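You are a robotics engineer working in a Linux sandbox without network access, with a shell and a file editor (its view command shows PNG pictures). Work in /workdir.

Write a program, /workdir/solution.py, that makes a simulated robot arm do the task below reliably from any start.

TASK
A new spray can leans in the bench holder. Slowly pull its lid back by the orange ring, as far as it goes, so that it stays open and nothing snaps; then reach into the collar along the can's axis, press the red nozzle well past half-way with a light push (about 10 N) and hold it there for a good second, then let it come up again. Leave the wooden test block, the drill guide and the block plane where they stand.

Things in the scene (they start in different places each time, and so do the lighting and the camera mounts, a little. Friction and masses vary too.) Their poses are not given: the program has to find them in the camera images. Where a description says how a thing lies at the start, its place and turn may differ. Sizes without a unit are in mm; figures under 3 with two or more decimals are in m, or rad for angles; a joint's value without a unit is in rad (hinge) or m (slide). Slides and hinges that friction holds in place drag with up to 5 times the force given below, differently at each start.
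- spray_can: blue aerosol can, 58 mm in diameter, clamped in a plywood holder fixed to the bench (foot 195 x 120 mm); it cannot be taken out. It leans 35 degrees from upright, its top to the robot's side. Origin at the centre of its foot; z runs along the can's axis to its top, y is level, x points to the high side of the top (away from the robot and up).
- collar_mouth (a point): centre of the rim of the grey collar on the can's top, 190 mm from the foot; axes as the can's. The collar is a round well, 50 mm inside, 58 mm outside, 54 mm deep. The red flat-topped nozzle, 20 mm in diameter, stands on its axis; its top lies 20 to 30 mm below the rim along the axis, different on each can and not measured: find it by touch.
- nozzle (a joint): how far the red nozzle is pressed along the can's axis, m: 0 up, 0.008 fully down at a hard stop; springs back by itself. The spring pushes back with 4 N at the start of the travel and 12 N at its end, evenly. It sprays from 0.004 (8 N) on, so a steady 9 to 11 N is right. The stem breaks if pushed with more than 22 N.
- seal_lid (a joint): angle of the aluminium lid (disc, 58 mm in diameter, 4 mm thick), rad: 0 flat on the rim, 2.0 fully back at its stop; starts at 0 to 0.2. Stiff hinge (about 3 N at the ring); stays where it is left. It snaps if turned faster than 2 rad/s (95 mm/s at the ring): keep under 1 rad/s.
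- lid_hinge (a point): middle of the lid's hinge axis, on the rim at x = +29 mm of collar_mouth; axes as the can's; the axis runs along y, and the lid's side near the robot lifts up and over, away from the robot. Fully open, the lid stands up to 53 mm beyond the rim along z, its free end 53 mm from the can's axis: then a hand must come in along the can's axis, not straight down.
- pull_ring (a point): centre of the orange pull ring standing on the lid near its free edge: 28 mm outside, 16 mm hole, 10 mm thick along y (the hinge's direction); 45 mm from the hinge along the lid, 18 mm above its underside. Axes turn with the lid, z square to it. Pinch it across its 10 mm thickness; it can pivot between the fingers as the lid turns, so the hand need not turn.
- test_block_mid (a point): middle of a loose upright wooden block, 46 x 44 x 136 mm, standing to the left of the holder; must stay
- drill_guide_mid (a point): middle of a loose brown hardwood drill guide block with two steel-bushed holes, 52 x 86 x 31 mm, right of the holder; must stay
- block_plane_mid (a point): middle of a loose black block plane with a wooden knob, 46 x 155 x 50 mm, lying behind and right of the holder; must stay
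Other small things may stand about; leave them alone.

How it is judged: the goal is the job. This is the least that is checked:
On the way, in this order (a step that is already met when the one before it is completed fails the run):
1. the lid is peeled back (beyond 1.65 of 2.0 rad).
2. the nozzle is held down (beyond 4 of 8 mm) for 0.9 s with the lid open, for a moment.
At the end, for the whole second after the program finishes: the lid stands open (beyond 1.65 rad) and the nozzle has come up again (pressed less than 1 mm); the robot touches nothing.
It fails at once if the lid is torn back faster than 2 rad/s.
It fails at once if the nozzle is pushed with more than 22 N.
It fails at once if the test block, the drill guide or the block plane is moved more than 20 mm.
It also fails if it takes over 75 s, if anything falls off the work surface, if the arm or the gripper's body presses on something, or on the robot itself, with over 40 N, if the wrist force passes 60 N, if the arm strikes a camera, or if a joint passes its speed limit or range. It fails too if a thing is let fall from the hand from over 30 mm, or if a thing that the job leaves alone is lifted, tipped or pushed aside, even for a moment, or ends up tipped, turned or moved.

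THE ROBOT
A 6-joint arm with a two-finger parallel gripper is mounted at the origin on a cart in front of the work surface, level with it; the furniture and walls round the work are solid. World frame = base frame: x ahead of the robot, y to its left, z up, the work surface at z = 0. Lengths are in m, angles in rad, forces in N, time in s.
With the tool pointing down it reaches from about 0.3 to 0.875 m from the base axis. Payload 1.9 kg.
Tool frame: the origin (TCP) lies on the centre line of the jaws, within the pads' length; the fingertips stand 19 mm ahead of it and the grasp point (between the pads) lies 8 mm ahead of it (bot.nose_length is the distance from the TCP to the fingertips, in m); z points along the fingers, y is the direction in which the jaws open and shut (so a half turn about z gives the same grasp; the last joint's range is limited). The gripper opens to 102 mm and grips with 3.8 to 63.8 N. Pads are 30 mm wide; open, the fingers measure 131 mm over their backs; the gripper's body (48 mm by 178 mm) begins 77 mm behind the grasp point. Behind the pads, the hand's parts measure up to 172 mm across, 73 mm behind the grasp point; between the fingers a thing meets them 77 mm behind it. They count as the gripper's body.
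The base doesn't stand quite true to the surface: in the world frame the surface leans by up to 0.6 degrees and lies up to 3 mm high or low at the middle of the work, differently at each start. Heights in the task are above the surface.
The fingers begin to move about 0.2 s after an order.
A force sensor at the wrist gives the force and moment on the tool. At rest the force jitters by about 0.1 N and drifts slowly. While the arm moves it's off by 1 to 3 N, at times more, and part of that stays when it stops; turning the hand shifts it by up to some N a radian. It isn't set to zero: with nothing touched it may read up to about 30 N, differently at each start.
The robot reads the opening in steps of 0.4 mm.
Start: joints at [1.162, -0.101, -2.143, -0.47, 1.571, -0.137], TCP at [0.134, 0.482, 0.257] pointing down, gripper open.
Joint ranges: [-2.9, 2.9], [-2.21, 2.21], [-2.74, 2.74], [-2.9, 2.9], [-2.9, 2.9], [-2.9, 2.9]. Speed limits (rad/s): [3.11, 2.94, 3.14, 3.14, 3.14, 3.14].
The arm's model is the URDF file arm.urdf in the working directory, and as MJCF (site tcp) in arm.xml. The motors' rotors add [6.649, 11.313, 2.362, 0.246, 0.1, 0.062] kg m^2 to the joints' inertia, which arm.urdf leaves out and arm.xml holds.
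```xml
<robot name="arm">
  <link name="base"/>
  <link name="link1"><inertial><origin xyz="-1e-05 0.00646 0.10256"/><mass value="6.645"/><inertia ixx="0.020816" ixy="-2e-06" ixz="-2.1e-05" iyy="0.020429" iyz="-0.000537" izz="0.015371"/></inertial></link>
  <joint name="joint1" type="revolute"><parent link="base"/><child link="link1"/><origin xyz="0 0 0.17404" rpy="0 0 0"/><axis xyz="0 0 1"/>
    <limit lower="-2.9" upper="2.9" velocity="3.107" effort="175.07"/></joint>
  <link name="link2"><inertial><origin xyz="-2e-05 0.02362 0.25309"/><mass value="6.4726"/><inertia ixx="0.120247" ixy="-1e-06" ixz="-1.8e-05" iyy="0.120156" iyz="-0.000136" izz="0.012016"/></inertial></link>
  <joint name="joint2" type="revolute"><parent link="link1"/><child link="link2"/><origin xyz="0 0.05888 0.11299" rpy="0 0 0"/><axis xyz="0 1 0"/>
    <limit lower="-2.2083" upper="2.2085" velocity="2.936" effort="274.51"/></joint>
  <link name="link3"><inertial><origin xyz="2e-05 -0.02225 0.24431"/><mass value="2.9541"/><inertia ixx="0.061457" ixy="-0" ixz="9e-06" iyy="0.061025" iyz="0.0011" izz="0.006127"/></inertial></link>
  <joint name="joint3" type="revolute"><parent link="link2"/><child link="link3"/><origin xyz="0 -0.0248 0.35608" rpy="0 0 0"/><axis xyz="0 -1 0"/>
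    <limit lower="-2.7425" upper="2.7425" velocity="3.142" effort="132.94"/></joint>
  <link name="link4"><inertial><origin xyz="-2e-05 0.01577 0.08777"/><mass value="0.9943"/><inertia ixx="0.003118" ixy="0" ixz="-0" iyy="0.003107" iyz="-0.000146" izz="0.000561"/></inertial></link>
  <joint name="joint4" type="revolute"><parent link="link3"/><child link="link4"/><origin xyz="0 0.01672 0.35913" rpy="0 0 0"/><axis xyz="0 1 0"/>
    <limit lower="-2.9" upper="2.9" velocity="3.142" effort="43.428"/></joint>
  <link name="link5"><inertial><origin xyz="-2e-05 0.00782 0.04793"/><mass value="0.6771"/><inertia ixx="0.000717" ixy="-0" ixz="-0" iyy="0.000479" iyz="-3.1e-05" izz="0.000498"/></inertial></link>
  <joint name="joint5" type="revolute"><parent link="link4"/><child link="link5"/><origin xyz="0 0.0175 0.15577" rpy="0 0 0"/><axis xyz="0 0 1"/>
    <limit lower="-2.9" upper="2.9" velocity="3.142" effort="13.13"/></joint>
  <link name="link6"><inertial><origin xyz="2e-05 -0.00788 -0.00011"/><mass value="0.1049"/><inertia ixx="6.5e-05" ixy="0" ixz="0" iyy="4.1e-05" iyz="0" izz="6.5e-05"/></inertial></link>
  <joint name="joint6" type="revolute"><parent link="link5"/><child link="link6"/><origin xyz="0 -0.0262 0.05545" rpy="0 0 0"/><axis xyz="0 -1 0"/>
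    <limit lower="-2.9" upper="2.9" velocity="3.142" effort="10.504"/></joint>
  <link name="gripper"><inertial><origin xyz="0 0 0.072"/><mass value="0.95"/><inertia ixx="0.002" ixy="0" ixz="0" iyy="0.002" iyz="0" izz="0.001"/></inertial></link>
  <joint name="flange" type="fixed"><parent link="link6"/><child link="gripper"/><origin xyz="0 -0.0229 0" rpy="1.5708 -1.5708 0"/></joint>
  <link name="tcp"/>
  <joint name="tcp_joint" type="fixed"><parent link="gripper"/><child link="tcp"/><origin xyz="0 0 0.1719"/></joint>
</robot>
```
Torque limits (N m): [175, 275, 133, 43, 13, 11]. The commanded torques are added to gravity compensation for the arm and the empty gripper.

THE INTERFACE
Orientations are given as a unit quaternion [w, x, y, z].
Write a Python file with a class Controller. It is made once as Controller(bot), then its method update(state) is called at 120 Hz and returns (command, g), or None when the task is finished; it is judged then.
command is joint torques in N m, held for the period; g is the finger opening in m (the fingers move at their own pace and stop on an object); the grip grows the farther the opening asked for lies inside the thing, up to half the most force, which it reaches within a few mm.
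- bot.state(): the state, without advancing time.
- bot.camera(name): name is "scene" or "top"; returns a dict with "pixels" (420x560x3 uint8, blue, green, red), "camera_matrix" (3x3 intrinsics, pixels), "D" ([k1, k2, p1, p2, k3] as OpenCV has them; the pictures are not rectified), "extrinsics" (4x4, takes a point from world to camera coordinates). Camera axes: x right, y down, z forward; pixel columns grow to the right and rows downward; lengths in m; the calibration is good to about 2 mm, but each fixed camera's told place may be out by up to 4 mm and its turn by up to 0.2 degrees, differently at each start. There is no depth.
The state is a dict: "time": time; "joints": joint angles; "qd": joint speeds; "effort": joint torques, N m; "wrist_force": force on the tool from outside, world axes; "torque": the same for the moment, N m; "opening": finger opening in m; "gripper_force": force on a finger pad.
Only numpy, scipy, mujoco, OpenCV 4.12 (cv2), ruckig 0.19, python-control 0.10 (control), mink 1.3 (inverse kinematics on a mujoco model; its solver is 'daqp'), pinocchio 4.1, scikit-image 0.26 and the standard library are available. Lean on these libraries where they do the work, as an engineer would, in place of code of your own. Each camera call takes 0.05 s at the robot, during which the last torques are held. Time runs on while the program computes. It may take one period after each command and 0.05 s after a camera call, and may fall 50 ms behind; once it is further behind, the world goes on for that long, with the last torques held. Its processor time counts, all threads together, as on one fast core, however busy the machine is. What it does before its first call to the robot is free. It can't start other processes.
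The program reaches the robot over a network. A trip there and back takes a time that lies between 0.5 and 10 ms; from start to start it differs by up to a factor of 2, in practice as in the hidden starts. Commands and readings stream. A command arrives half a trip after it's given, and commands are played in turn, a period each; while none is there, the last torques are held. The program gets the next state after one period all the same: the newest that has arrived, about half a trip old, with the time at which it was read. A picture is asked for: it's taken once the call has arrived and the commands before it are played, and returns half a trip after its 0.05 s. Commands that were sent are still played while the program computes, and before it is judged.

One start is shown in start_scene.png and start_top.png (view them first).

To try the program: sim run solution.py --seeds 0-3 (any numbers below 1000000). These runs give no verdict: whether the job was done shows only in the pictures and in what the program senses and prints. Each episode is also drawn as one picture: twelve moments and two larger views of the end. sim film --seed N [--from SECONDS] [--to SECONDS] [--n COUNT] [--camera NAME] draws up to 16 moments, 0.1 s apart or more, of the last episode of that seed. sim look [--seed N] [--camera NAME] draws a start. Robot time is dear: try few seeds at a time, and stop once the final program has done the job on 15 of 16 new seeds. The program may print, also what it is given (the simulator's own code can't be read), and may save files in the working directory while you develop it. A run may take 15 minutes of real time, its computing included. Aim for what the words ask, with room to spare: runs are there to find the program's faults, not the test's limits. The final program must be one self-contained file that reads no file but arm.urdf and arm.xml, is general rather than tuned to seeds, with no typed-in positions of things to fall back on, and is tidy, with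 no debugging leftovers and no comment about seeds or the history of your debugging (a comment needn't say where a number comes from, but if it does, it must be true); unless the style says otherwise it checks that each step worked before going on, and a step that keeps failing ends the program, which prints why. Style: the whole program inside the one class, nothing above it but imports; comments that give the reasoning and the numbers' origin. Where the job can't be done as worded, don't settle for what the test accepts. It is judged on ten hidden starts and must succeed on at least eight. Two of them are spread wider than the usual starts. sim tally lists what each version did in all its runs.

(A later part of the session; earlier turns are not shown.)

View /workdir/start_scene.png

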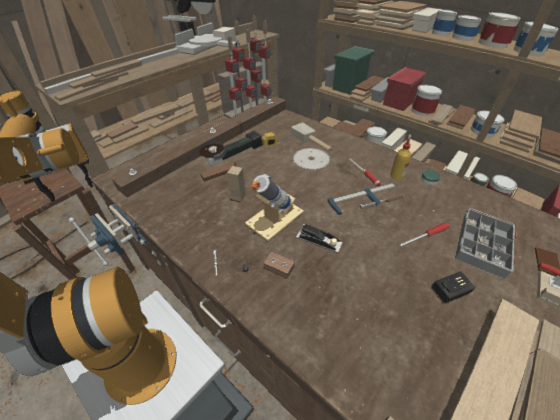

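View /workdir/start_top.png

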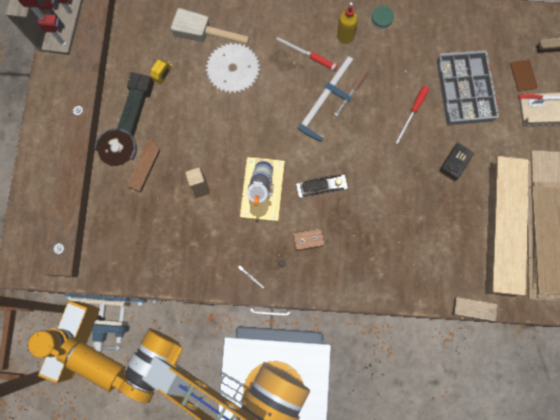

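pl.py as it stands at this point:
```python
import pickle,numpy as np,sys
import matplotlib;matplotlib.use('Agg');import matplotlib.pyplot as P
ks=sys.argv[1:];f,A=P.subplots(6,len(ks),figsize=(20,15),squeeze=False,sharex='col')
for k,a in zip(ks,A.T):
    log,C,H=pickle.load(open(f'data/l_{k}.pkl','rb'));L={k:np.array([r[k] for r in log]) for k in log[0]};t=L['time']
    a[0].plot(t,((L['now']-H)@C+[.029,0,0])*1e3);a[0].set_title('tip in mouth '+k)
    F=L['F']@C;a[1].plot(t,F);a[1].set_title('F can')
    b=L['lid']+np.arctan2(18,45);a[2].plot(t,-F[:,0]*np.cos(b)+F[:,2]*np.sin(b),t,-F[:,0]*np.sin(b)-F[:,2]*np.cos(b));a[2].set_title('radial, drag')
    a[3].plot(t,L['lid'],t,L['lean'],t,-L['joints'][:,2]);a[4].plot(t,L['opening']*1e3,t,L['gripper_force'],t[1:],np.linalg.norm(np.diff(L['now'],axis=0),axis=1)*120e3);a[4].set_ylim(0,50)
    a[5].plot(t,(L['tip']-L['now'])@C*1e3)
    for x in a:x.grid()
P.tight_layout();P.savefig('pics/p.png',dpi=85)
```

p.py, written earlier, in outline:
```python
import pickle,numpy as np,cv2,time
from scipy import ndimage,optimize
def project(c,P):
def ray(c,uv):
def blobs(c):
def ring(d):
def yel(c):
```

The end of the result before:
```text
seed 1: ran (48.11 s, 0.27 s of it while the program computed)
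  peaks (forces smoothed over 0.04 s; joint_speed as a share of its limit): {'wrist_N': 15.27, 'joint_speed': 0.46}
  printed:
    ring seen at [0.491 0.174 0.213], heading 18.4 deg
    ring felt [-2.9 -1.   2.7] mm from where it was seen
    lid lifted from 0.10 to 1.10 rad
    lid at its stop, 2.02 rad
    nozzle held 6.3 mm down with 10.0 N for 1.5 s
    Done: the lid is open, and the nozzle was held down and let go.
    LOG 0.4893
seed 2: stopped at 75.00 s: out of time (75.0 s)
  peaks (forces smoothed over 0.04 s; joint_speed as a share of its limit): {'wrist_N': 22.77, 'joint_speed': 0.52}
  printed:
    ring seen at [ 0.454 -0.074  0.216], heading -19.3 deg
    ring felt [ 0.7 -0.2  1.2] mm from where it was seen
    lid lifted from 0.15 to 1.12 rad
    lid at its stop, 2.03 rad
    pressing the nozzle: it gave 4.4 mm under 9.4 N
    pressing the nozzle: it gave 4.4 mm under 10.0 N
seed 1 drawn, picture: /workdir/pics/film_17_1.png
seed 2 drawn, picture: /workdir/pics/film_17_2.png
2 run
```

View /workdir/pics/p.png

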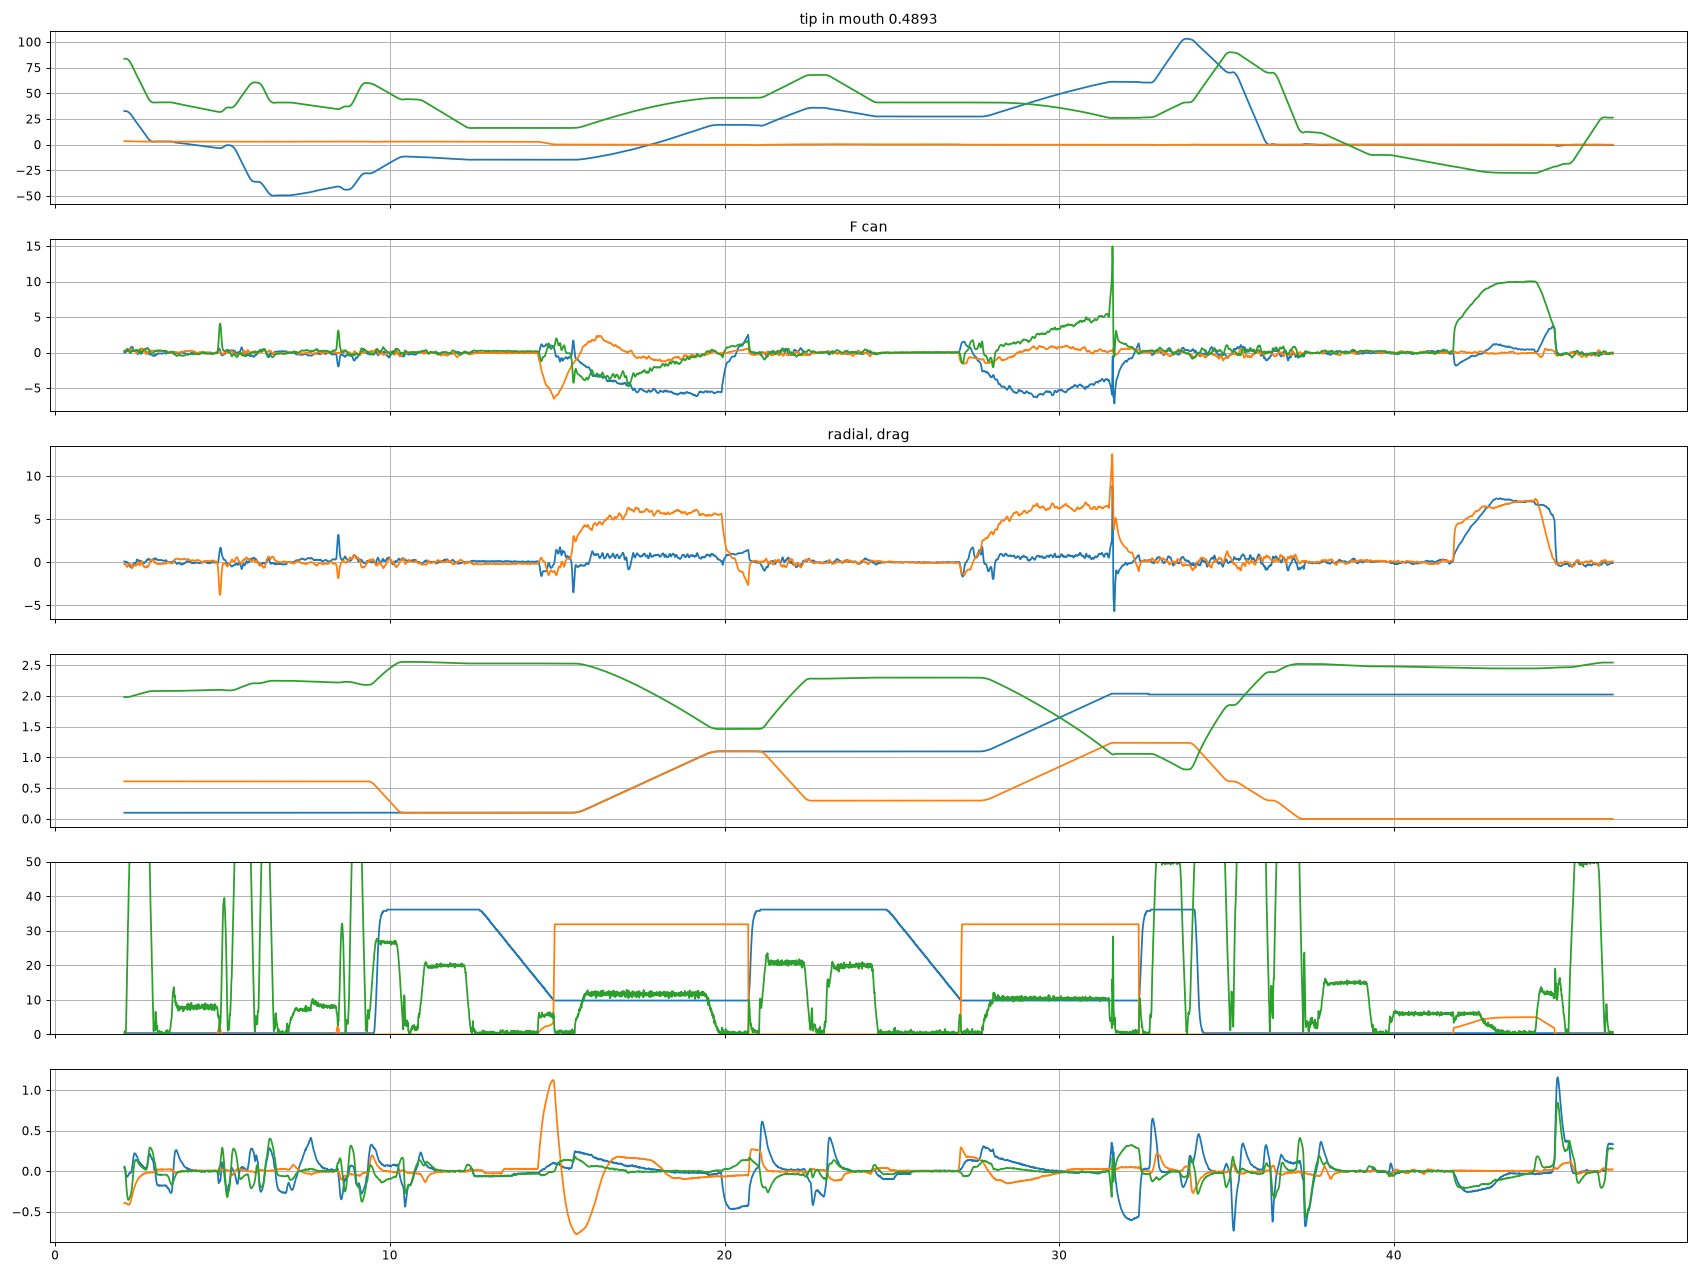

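```bash
cd /workdir; cat solution.py tail_dev.py > dev.py; echo "    TRIES=1" >> dev.py; sim run dev.py --seeds 2 | tee out.txt; python3 pl.py $(grep LOG out.txt | awk '{print $2}' | uniq)
cat > tb.py <<'E'
import pickle,numpy as np,sys
np.set_printoptions(precision=2,suppress=True,linewidth=200,threshold=100000)
log,C,H=pickle.load(open(f'data/l_{sys.argv[1]}.pkl','rb'));log=[r for r in log if sys.argv[2] in r['ph']];L={k:np.array([r[k] for r in log]) for k in log[0]}
z=-L['R'].reshape(-1,3,3)[:,:,2]@C
print(np.c_[L['time'],((L['now']-H)@C+[.029,0,0])*1e3,L['F']@C,(L['torque']-L['torque'][200])@C,z[:,:2],L['joints'][:,2],L['gripper_force'],L['opening']*1e3,L['effort'][:,2]][::int(sys.argv[3])])
E
python3 tb.py $(grep LOG out.txt | awk '{print $2}' | uniq) press 24
```

View /workdir/pics/p.png

```text
seed 2: ran (53.1 s, 0.27 s of it while the program computed)
  peaks (forces smoothed over 0.04 s; joint_speed as a share of its limit): {'wrist_N': 22.77, 'joint_speed': 0.52}
  printed:
    ring seen at [ 0.454 -0.074  0.216], heading -19.3 deg
    ring felt [ 0.7 -0.2  1.2] mm from where it was seen
    lid lifted from 0.15 to 1.12 rad
    lid at its stop, 2.03 rad
    pressing the nozzle: it gave 4.4 mm under 9.4 N
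    Stopped: pressing the nozzle failed 1 times.
    LOG 0.4532
seed 2 drawn, picture: /workdir/pics/film_18_2.png
1 run
[[ 37.32   0.34   0.02  70.1   -0.02   0.26  -0.23   0.    -0.2   -0.02   0.29  -0.    -2.53   0.     0.39  21.23]
 [ 37.52  -0.06  -0.04  64.05   0.33   0.16   0.34   0.01  -0.19  -0.02   0.27   0.    -2.56   0.     0.39  11.45]
 [ 37.72  -0.18  -0.04  47.97  -0.22  -0.24   0.12   0.02  -0.11  -0.02   0.18   0.    -2.62   0.     0.39  15.26]
 [ 37.92  -0.13  -0.01  32.02   0.27  -0.17   0.7    0.    -0.06  -0.01   0.1    0.    -2.67   0.     0.39  12.77]
 [ 38.12  -0.16  -0.01  16.27  -0.1   -0.07  -0.36   0.01   0.03  -0.01   0.02   0.    -2.68   0.     0.39  10.06]
 [ 38.32   0.73   0.05  12.47  -0.36  -0.22   0.17   0.01  -0.02  -0.    -0.    -0.    -2.68   0.     0.39   7.66]
 [ 38.52   0.28   0.05  12.17  -0.11   0.04  -0.18  -0.     0.01  -0.01   0.    -0.    -2.68   0.     0.39   6.78]
 [ 38.72  -0.28   0.04  11.69  -0.07  -0.07   0.04  -0.01   0.02  -0.02   0.    -0.    -2.68   0.     0.39   8.12]
 [ 38.92  -0.16   0.06   9.97  -0.02  -0.04   0.19   0.01   0.02  -0.     0.    -0.    -2.68   0.     0.39  10.1 ]
 [ 39.12  -0.05   0.11   6.97   0.03  -0.07  -0.14   0.01   0.01  -0.01   0.    -0.    -2.68   0.     0.39   9.96]
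 [ 39.32  -0.03   0.12   4.    -0.11  -0.2    0.01   0.01   0.01  -0.01   0.    -0.    -2.67   0.     0.39   9.68]
 [ 39.52  -0.    -0.01   1.     0.09  -0.22   0.01   0.     0.01  -0.01  -0.     0.    -2.67   0.     0.39   9.41]
 [ 39.72  -0.    -0.05  -2.     0.06  -0.25  -0.09   0.02   0.02  -0.     0.     0.    -2.66   0.     0.39   9.43]
 [ 39.92  -0.01  -0.08  -5.    -0.18  -0.1    0.08   0.01   0.02  -0.01   0.     0.    -2.65   0.     0.39   9.19]
 [ 40.12   0.    -0.1   -8.    -0.13  -0.19   0.26   0.01   0.01  -0.    -0.     0.    -2.65   0.     0.39   8.81]
 [ 40.32   0.    -0.1   -9.99   0.12  -0.18  -0.09  -0.01   0.01  -0.01  -0.     0.    -2.65   0.     0.39   8.46]
 [ 40.52   0.04  -0.1   -9.97   0.16  -0.22   0.02   0.01   0.01  -0.01  -0.     0.    -2.65   0.     0.39   6.94]
 [ 40.72   0.04  -0.11  -9.97   0.18  -0.21   0.04  -0.     0.02  -0.01  -0.     0.    -2.65   0.     0.39   6.85]
 [ 40.92  -0.11  -0.04 -10.35  -0.01   0.17  -0.09   0.01   0.01   0.     0.     0.    -2.65   0.     0.39   8.88]
 [ 41.12   0.    -0.01 -11.52  -0.08   0.05  -0.07   0.01   0.01  -0.02   0.     0.    -2.64   0.     0.39   8.76]
 [ 41.32  -0.    -0.01 -12.7    0.01   0.02   0.09   0.01   0.     0.     0.     0.    -2.64   0.     0.39   8.68]
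 [ 41.52  -0.    -0.03 -13.9   -0.07   0.03  -0.11   0.01   0.01  -0.01  -0.     0.    -2.64   0.     0.39   8.6 ]
 [ 41.72  -0.01   0.04 -15.1   -0.1    0.12   0.     0.01   0.02  -0.01   0.    -0.    -2.64   0.     0.39   8.62]
 [ 41.92   0.01   0.03 -16.29  -0.2    0.07   0.09   0.01   0.    -0.02  -0.    -0.    -2.63   0.     0.39   8.47]
 [ 42.12   0.     0.02 -17.5   -0.28   0.2    0.21   0.01   0.01  -0.02   0.    -0.    -2.63   0.     0.39   8.41]
 [ 42.32   0.01   0.02 -18.7    0.01   0.04   0.31   0.01   0.01  -0.01  -0.    -0.    -2.63   0.     0.39   8.44]
 [ 42.52   0.01   0.   -19.9    0.12   0.1    0.16   0.     0.01  -0.    -0.    -0.    -2.63   0.     0.39   8.21]
 [ 42.72  -0.     0.01 -21.1    0.04  -0.08   0.22  -0.     0.01   0.01   0.    -0.    -2.62   0.     0.39   8.15]
 [ 42.92  -0.     0.   -22.3    0.11   0.04   0.17   0.01   0.01  -0.01  -0.    -0.    -2.62   0.     0.39   8.12]
 [ 43.12   0.    -0.01 -23.5   -0.1   -0.04   0.39  -0.01   0.01  -0.02  -0.     0.    -2.62   0.     0.39   8.04]
 [ 43.32   0.    -0.01 -24.7   -0.12  -0.04   0.16   0.01   0.01  -0.    -0.     0.    -2.62   0.     0.39   7.92]
 [ 43.52   0.01  -0.01 -25.9    0.     0.21   0.22   0.01   0.02  -0.01  -0.     0.    -2.61   0.     0.39   8.06]
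 [ 43.72  -0.01  -0.01 -27.1   -0.02   0.25   0.31   0.01   0.03  -0.     0.     0.    -2.61   0.     0.39   7.88]
 [ 43.92   0.    -0.04 -28.3    0.1    0.22   0.09  -0.     0.01   0.     0.     0.    -2.61   0.     0.39   7.76]
 [ 44.12   0.    -0.02 -29.5    0.14   0.11  -0.02  -0.     0.02   0.    -0.     0.    -2.61   0.     0.39   7.79]
 [ 44.32   0.03  -0.02 -30.49  -1.51  -0.11   4.55  -0.03   0.29   0.01  -0.     0.    -2.61   2.32   0.39   8.35]
 [ 44.52   0.02  -0.01 -31.69  -0.89  -0.4    5.83  -0.08   0.17   0.    -0.     0.    -2.6    2.91   0.39   7.84]
 [ 44.72   0.01  -0.01 -32.9   -0.33   0.04   6.93  -0.01   0.05   0.    -0.     0.    -2.6    3.51   0.39   7.46]
 [ 44.92   0.    -0.   -34.08  -0.04  -0.27   8.47  -0.03  -0.02  -0.01  -0.     0.    -2.6    4.38   0.39   7.04]
 [ 45.12   0.02  -0.   -34.1   -0.49  -0.16   9.88  -0.05   0.23  -0.01  -0.     0.    -2.6    4.58   0.39   4.82]
 [ 45.32   0.01  -0.   -34.12  -0.65  -0.13   9.78  -0.05   0.05   0.01  -0.     0.    -2.6    4.84   0.39   5.25]
 [ 45.52  -0.01  -0.   -34.12   0.44  -0.09   9.99  -0.05  -0.16  -0.    -0.     0.    -2.6    4.91   0.39   3.68]
 [ 45.72  -0.04  -0.   -34.13   2.3   -0.11  10.32  -0.01  -0.53  -0.    -0.     0.    -2.6    5.01   0.39   3.42]
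 [ 45.92  -0.02  -0.   -34.13   2.21  -0.1   10.12  -0.01  -0.45  -0.01   0.    -0.    -2.6    5.1    0.39   5.95]
 [ 46.12  -0.01  -0.01 -34.13   0.67  -0.11  10.06  -0.03  -0.17   0.01   0.    -0.    -2.6    4.96   0.39   6.57]
 [ 46.32   0.01  -0.   -34.13  -0.75  -0.16  10.04  -0.04   0.15  -0.     0.    -0.    -2.6    4.99   0.39   7.69]
 [ 46.52   0.02  -0.   -34.13  -1.33  -0.17  10.05  -0.05   0.25  -0.     0.    -0.    -2.6    4.95   0.39   7.27]
 [ 46.72   0.01  -0.   -34.13  -1.14  -0.17  10.13  -0.03   0.17  -0.01   0.    -0.    -2.6    5.09   0.39   6.27]
 [ 46.92   0.01  -0.   -34.12  -1.05  -0.16   9.99  -0.03   0.13  -0.01   0.    -0.    -2.6    4.91   0.39   4.35]
 [ 47.12   0.02  -0.   -34.11  -1.64  -0.12   9.45  -0.03   0.31  -0.     0.    -0.    -2.6    4.75   0.39   4.88]
 [ 47.32   0.    -0.   -34.13  -0.42  -0.14  10.06  -0.03  -0.    -0.    -0.    -0.    -2.6    5.     0.39   4.04]
 [ 47.52  -0.    -0.   -34.12   0.19  -0.19   9.87  -0.03  -0.09  -0.01  -0.    -0.    -2.6    4.87   0.39   4.19]
 [ 47.72  -0.    -0.   -34.13   0.47  -0.11  10.02  -0.03  -0.14  -0.    -0.    -0.    -2.6    4.97   0.39   3.97]
 [ 47.92  -0.01  -0.   -34.13   0.49  -0.12  10.04  -0.03  -0.13  -0.01  -0.    -0.    -2.6    4.97   0.39   3.71]
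 [ 48.12  -0.02  -0.   -34.13   0.94  -0.11  10.02  -0.02  -0.26  -0.01  -0.    -0.    -2.6    4.96   0.39   3.6 ]
 [ 48.32  -0.01  -0.   -34.12   0.99  -0.11   9.93  -0.03  -0.21  -0.02  -0.    -0.    -2.6    4.89   0.39   4.57]
 [ 48.52  -0.01  -0.   -34.12   0.94  -0.13   9.86  -0.02  -0.23  -0.01  -0.    -0.    -2.6    4.89   0.39   6.65]
 [ 48.72  -0.02  -0.   -34.14   1.45  -0.03  10.32  -0.02  -0.34  -0.     0.    -0.    -2.6    5.07   0.39   5.32]
 [ 48.92  -0.01  -0.01 -34.13   0.56  -0.11  10.1   -0.03  -0.15  -0.01   0.    -0.    -2.6    5.01   0.39   6.18]
 [ 49.12  -0.01  -0.   -34.13   0.41  -0.1    9.94  -0.03  -0.12  -0.01   0.    -0.    -2.6    4.96   0.39   6.97]
 [ 49.32  -0.    -0.   -34.13   0.06  -0.13  10.    -0.03  -0.02   0.01   0.    -0.    -2.6    4.99   0.39   7.15]
 [ 49.52   0.01  -0.   -34.13  -0.85  -0.19   9.87  -0.04   0.23  -0.     0.    -0.    -2.6    4.96   0.39   7.68]
 [ 49.72   0.01  -0.   -34.13  -1.08  -0.17  10.13  -0.03   0.22   0.     0.    -0.    -2.6    5.06   0.39   6.1 ]
 [ 49.92   0.02  -0.   -34.13  -1.09  -0.17  10.15  -0.04   0.21  -0.01   0.    -0.    -2.6    5.05   0.39   4.36]
 [ 50.12   0.02  -0.   -34.11  -1.    -0.2    9.32  -0.03   0.22  -0.     0.    -0.    -2.6    4.65   0.39   5.72]]
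```

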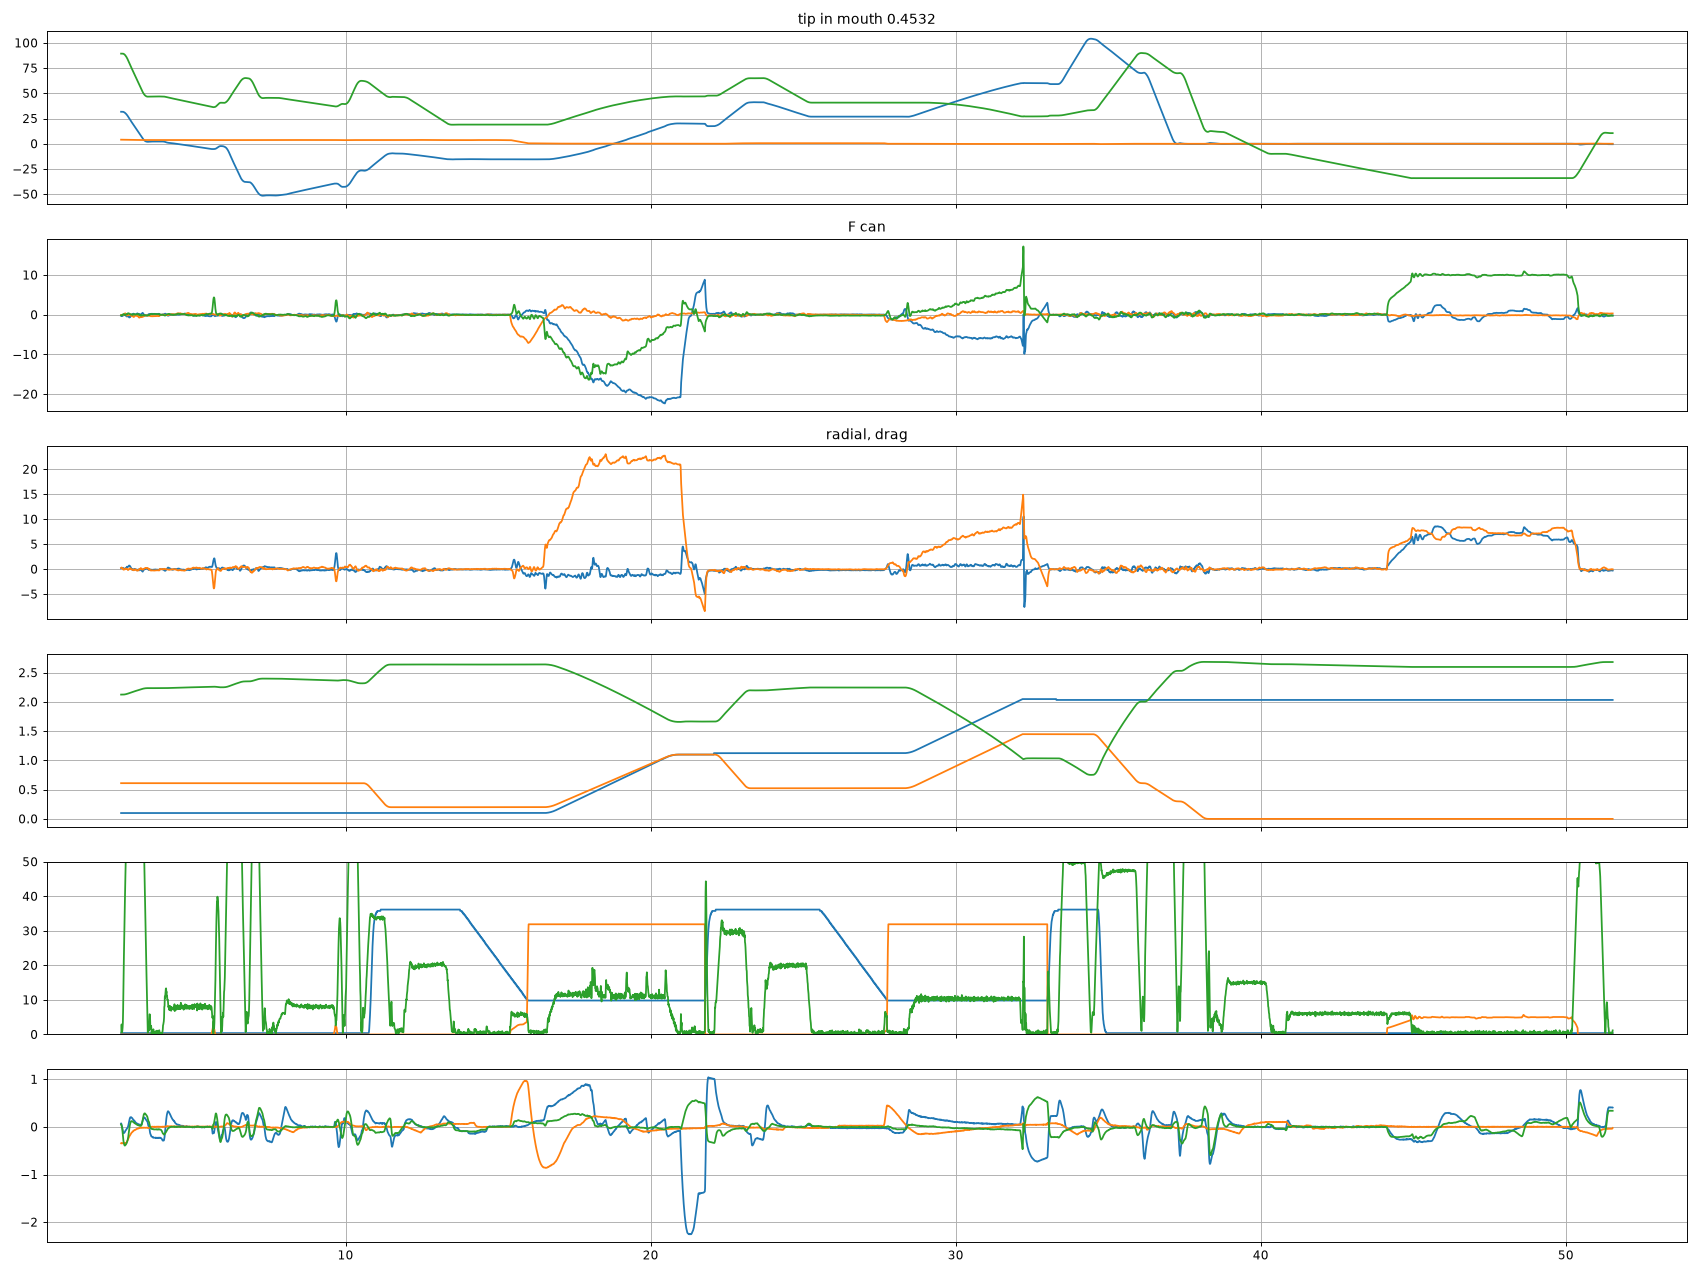

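```bash
cd /workdir; cat solution.py tail_dev.py > dev.py; cat >> dev.py <<'E'
    def press_nozzle(s):
        ax=s.axes[:,2]
        yield from s.move(s.at_mouth(0,.012),0.)
        yield from s.move(s.at_mouth(0,-.027),0.,speed=.04)
        for x,y in((-1,0),(1,0),(-2.5,0),(2.5,0),(0,-1),(0,1),(0,-2.2),(0,2.2)):
            yield from s.move(s.at_mouth(x*1e-3,-.027)+y*1e-3*s.axes[:,1])
            yield from s.probe(-ax,.0105,speed=.006,limit=11)
            print(x,y,((s.tip_now-s.at_mouth(0,0))@s.axes*1e3).round(2),(s.force()@s.axes).round(1))
            yield from s.move(s.tip+.007*ax)
        yield from s.withdraw()
        yield from s.move(s.at_mouth(0,.09),.6)
        # side views of the fingers
        s.axes=Rotation.from_euler('Z',-.87).as_matrix();pics=[]
        g=s.solve_pose(np.array([.33,-.42,.68]),-.6);print(g)
        for a in(0,1.57):
            st=s.q_ref;gg=g+[0,0,0,0,0,a-.87]
            for u in s.profile(abs(gg-st).max()/1.,ramp=.5):
                s.q_ref=st+u*(gg-st);yield
            yield from s.wait(.3);pics.append((s.bot.camera('scene'),s.state))
            pickle.dump(pics,open('data/fing.pkl','wb'))
E
cat > fg.py <<'E'
import pickle,numpy as np,cv2,mujoco,sys
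from p import project
m=mujoco.MjModel.from_xml_path('arm.xml');d=mujoco.MjData(m)
pics=pickle.load(open('data/fing.pkl','rb'));out=[]
for c,st in pics:
    d.qpos[:]=st['joints'];mujoco.mj_forward(m,d);R=d.site_xmat[0].reshape(3,3);p=d.site_xpos[0]+.019*R[:,2]
    e=R.T@(np.linalg.inv(c['extrinsics'])[:3,3]-p);print(e)
    k=int(abs(e[0])>abs(e[1]))
    u,v=np.meshgrid(np.arange(-400,400)/8e3,np.arange(-800,80)/8e3)
    P=p+u[...,None]*R[:,k]+v[...,None]*R[:,2]+np.sign(e[1-k])*.015*R[:,1-k]
    uv=project(c,P).reshape(*u.shape,2).astype(np.float32);im=cv2.remap(c['pixels'],uv[...,0],uv[...,1],cv2.INTER_CUBIC)
    im=(255*(im/255)**.55).astype(np.uint8);im[::80]=(0,255,0);im[:,::80]=(0,255,0);out.append(im)
cv2.imwrite('pics/f.png',np.hstack(out))
E
python3 - <<'E'
exec(open('/workdir/k.py').read().split('q0=')[0])
R=Ro.from_euler('ZY',[-.87,-.6]).as_matrix()@np.diag([1,-1,-1]);p=np.array([.33,-.42,.68])-.019*R[:,2]
print(ik(p,R,[-.5,0,-2,-.5,1.57,0]));print(d.xpos,np.linalg.norm(d.xpos-[.1,-.42,.745],axis=1))
E
```

```text
(array([-1.089, -0.329, -1.509, -0.198,  1.694, -0.182]), np.float64(4.5105240542575586e-08))
[[ 0.     0.     0.   ]
 [ 0.     0.     0.174]
 [ 0.052  0.027  0.287]
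 [-0.023  0.118  0.624]
 [ 0.146 -0.169  0.761]
 [ 0.221 -0.276  0.847]
 [ 0.252 -0.328  0.856]
 [ 0.26  -0.338  0.838]] [0.861 0.716 0.642 0.565 0.256 0.215 0.21  0.203]
```

```bash
cd /workdir; sed -i 's/np.array(\[.33,-.42,.68\]),-.6)/np.array([.34,-.30,.69]),0.)/; s/for a in(0,1.57):/for a in(1.1,-.47):/' dev.py; sim run dev.py --seeds 2; python3 fg.py
```

View /workdir/pics/f.png

```text
seed 2: ran (67.59 s, 0.46 s of it while the program computed)
  peaks (forces smoothed over 0.04 s; joint_speed as a share of its limit): {'wrist_N': 22.77, 'joint_speed': 0.72}
  printed:
    ring seen at [ 0.454 -0.074  0.216], heading -19.3 deg
    ring felt [ 0.7 -0.2  1.2] mm from where it was seen
    lid lifted from 0.15 to 1.12 rad
    lid at its stop, 2.03 rad
    -1 0 [-9.100e-01  3.000e-02 -3.422e+01] [-5.4 -0.  11.6]
    1 0 [  1.08   0.09 -34.22] [-5.   0.5 11.6]
    -2.5 0 [-2.460e+00  3.000e-02 -3.421e+01] [-5.8  0.  11. ]
    2.5 0 [  2.6   -0.04 -34.22] [-4.8 -0.6 11.6]
    0 -1 [  0.04  -0.96 -34.2 ] [-6.  -0.8 11.1]
    0 1 [  0.08   1.01 -34.22] [-5.4 -0.5 11.6]
    0 -2.2 [  0.11  -2.15 -34.21] [-4.7 -0.  11.8]
    0 2.2 [ 2.000e-02  2.200e+00 -3.422e+01] [-6.7 -0.  11.3]
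    [-0.87418537  0.06143923 -0.58094053  0.92833943  1.57079585 -0.00418917]
    Done: the lid is open, and the nozzle was held down and let go.
    LOG 0.4532
seed 2 drawn, picture: /workdir/pics/film_19_2.png
1 run
[ 0.005   0.2871 -0.0564]
[-0.2869  0.0056 -0.0563]
```

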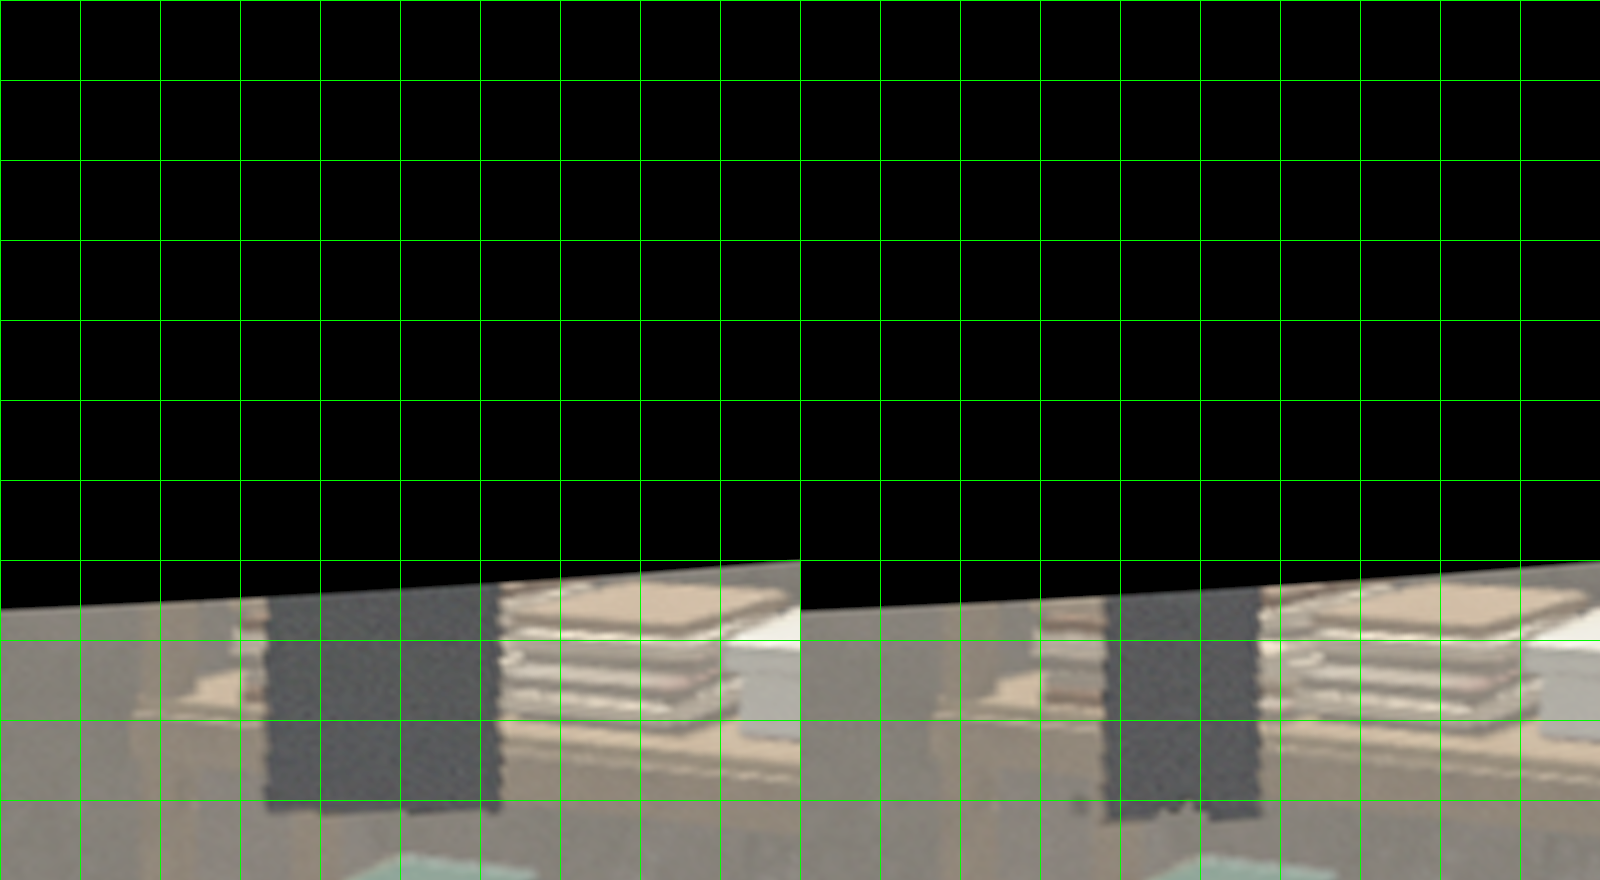

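```bash
cd /workdir; sed -i "s|pics=pickle.load(open('data/fing.pkl','rb'))|pics=pickle.load(open('data/probe.pkl','rb'))[1][2:]|" fg.py; python3 fg.py
cat > m.py <<'E'
import pickle,numpy as np
np.set_printoptions(precision=3,suppress=True,linewidth=200,threshold=100000)
log,C,H=pickle.load(open('data/l_0.4532.pkl','rb'));log=[r for r in log if 'press' in r['ph']];L={k:np.array([r[k] for r in log]) for k in log[0]}
P=((L['now']-H)@C+[.029,0,0])*1e3;tare=np.array(['tare' in p for p in L['ph']]);ends=np.where(tare[:-1]&~tare[1:])[0]
for e in ends:
    F=(L['wrist_force']-L['wrist_force'][e-20:e].mean(0))@C;T=(L['torque']-L['torque'][e-20:e].mean(0))@C
    k=e+np.argmax(F[e:e+220,2]);i=[k-60,k-30,k-14,k-3,k-2,k-1,k,k+1,k+2]
    print(np.c_[P,F,T+np.cross([0,0,.191],F),L['gripper_force']][i]);print()
E
python3 m.py
```

View /workdir/pics/f.png

```text
[ 0.2514  0.0273 -0.285 ]
[[ 23.341  -3.313 -42.87   -4.633  -2.638   2.869   0.194  -0.427  -0.019   2.745]
 [ 24.094  -2.865 -44.107  -5.874  -3.412   3.977   0.314  -0.517   0.003   3.498]
 [ 24.489  -2.63  -44.76   -6.538  -3.464   4.332   0.273  -0.583   0.017   3.896]
 [ 24.758  -2.467 -45.159  -9.711  -5.817   6.524   0.518  -0.856   0.004   6.065]
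 [ 24.773  -2.459 -45.172 -10.784  -6.345   7.335   0.537  -0.941   0.007   6.636]
 [ 24.79   -2.452 -45.184 -11.903  -7.253   7.76    0.615  -1.032   0.006   7.176]
 [ 24.792  -2.447 -45.206 -12.387  -7.279   8.807   0.644  -1.141   0.007   7.824]
 [ 24.789  -2.451 -45.208 -12.082  -7.012   8.483   0.659  -1.161   0.011   7.743]
 [ 24.792  -2.448 -45.185 -11.922  -6.954   7.162   0.542  -0.995  -0.006   6.999]]

[[ 24.713  -2.423 -41.713  -4.304  -3.018   2.999   0.248  -0.368  -0.035   2.74 ]
 [ 25.464  -1.971 -42.946  -5.307  -3.4     4.009   0.27   -0.45   -0.008   3.492]
 [ 25.86   -1.736 -43.602  -5.831  -3.876   4.574   0.312  -0.498  -0.032   3.889]
 [ 26.134  -1.588 -44.01   -9.788  -5.147   6.967   0.5    -0.843   0.093   5.955]
 [ 26.154  -1.578 -44.025 -10.953  -5.743   7.615   0.542  -0.931   0.094   6.58 ]
 [ 26.166  -1.572 -44.042 -12.006  -6.352   8.187   0.574  -0.973   0.105   7.154]
 [ 26.173  -1.569 -44.057 -12.523  -6.586   9.182   0.651  -1.114   0.1     7.792]
 [ 26.174  -1.573 -44.057 -12.191  -6.402   8.82    0.673  -1.115   0.105   7.701]
 [ 26.171  -1.569 -44.035 -11.891  -6.315   7.536   0.545  -0.92    0.096   6.935]]

[[ 22.232  -3.959 -43.74   -4.723  -3.389   2.672   0.266  -0.35   -0.049   2.732]
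 [ 22.979  -3.51  -44.967  -5.993  -4.326   3.517   0.329  -0.476  -0.042   3.481]
 [ 23.374  -3.268 -45.612  -6.605  -4.691   3.773   0.346  -0.546  -0.068   3.877]
 [ 23.65   -3.119 -46.032  -9.511  -5.506   5.766   0.441  -0.76    0.036   5.585]
 [ 23.672  -3.108 -46.049 -10.834  -6.218   6.475   0.53   -0.881   0.033   6.225]
 [ 23.689  -3.1   -46.067 -12.044  -6.875   7.139   0.589  -0.972   0.05    6.826]
 [ 23.695  -3.094 -46.082 -12.467  -7.126   8.229   0.648  -1.072   0.06    7.491]
 [ 23.693  -3.102 -46.088 -12.03   -6.888   7.874   0.668  -1.061   0.067   7.393]
 [ 23.695  -3.097 -46.062 -11.866  -6.858   6.594   0.562  -0.907   0.047   6.661]]

[[ 25.855  -1.925 -40.851  -4.537  -2.533   3.253   0.174  -0.389  -0.004   2.741]
 [ 26.601  -1.472 -42.09   -5.126  -3.567   4.053   0.265  -0.427  -0.045   3.495]
 [ 26.999  -1.229 -42.741  -5.988  -4.053   4.735   0.331  -0.532  -0.025   3.894]
 [ 27.268  -1.07  -43.144  -9.141  -5.919   7.076   0.448  -0.809  -0.054   6.06 ]
 [ 27.283  -1.061 -43.161 -10.279  -6.798   7.699   0.522  -0.9    -0.069   6.655]
 [ 27.297  -1.051 -43.173 -11.237  -7.517   8.344   0.602  -0.964  -0.055   7.227]
 [ 27.306  -1.047 -43.188 -11.753  -7.651   9.315   0.642  -1.093  -0.071   7.893]
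 [ 27.299  -1.053 -43.196 -11.338  -7.371   9.174   0.651  -1.091  -0.05    7.804]
 [ 27.299  -1.048 -43.172 -11.057  -7.277   7.86    0.503  -0.915  -0.068   7.062]]

[[ 24.5    -3.786 -42.32   -4.724  -3.233   2.753   0.252  -0.315   0.006   2.74 ]
 [ 25.25   -3.339 -43.547  -6.221  -4.036   3.646   0.3    -0.449  -0.006   3.488]
 [ 25.645  -3.093 -44.196  -6.833  -4.509   3.954   0.31   -0.488  -0.027   3.885]
 [ 25.912  -2.933 -44.608  -9.535  -6.525   5.926   0.505  -0.73   -0.026   5.758]
 [ 25.932  -2.926 -44.622 -10.622  -7.123   6.473   0.555  -0.789  -0.011   6.362]
 [ 25.951  -2.915 -44.631 -11.64   -7.849   6.955   0.616  -0.862  -0.009   6.931]
 [ 25.955  -2.911 -44.652 -12.35   -7.85    8.143   0.648  -1.03    0.002   7.58 ]
 [ 25.956  -2.915 -44.654 -12.081  -7.626   7.895   0.658  -1.038   0.009   7.485]
 [ 25.952  -2.913 -44.632 -11.675  -7.639   6.664   0.534  -0.824  -0.01    6.746]]

[[ 23.544  -2.06  -42.305  -4.43   -2.85    2.76    0.212  -0.34   -0.02    2.744]
 [ 24.295  -1.612 -43.547  -5.829  -3.803   3.795   0.345  -0.477   0.012   3.499]
 [ 24.694  -1.371 -44.196  -6.216  -4.382   4.34    0.398  -0.518  -0.034   3.897]
 [ 24.962  -1.219 -44.594  -9.547  -6.31    6.745   0.577  -0.791   0.001   6.051]
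 [ 24.979  -1.206 -44.607 -10.748  -6.794   7.329   0.566  -0.877  -0.006   6.66 ]
 [ 24.992  -1.198 -44.623 -11.723  -7.548   7.807   0.662  -0.938  -0.026   7.249]
 [ 24.999  -1.195 -44.639 -12.506  -7.632   9.068   0.677  -1.137  -0.03    7.92 ]
 [ 24.996  -1.193 -44.639 -12.055  -7.616   8.749   0.733  -1.118  -0.005   7.795]
 [ 24.996  -1.197 -44.619 -11.817  -7.39    7.531   0.584  -0.921  -0.028   7.053]]

[[ 25.157  -4.77  -42.262  -4.415  -2.992   3.275   0.313  -0.393   0.01    2.736]
 [ 25.908  -4.318 -43.505  -5.423  -3.781   4.25    0.397  -0.51    0.003   3.491]
 [ 26.304  -4.081 -44.157  -5.985  -4.57    5.016   0.518  -0.574   0.016   3.888]
 [ 26.577  -3.928 -44.567  -9.414  -5.458   7.385   0.61   -0.858   0.096   5.927]
 [ 26.597  -3.916 -44.577 -10.545  -6.124   7.783   0.656  -0.923   0.095   6.513]
 [ 26.612  -3.91  -44.592 -11.618  -6.762   8.368   0.707  -1.021   0.125   7.084]
 [ 26.617  -3.908 -44.613 -12.148  -6.799   9.445   0.734  -1.135   0.12    7.749]
 [ 26.616  -3.908 -44.611 -11.825  -6.66    9.302   0.774  -1.154   0.122   7.655]
 [ 26.615  -3.91  -44.595 -11.693  -6.657   8.035   0.661  -0.994   0.102   6.89 ]]

[[ 22.889  -1.065 -42.336  -4.947  -2.918   2.497   0.195  -0.349  -0.005   2.74 ]
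 [ 23.64   -0.61  -43.568  -6.151  -3.905   3.187   0.252  -0.377  -0.046   3.493]
 [ 24.033  -0.371 -44.219  -7.26   -4.418   3.433   0.294  -0.515  -0.045   3.887]
 [ 24.305  -0.212 -44.622 -10.48   -6.267   5.705   0.449  -0.807  -0.04    5.857]
 [ 24.327  -0.203 -44.638 -11.653  -6.81    6.109   0.48   -0.877  -0.044   6.467]
 [ 24.339  -0.194 -44.651 -12.713  -7.576   6.709   0.521  -0.949  -0.074   7.051]
 [ 24.347  -0.188 -44.666 -13.22   -7.836   7.792   0.603  -1.079  -0.06    7.713]
 [ 24.343  -0.195 -44.674 -12.837  -7.726   7.503   0.648  -1.107  -0.049   7.608]
 [ 24.345  -0.192 -44.649 -12.661  -7.529   6.301   0.495  -0.924  -0.062   6.863]]
```

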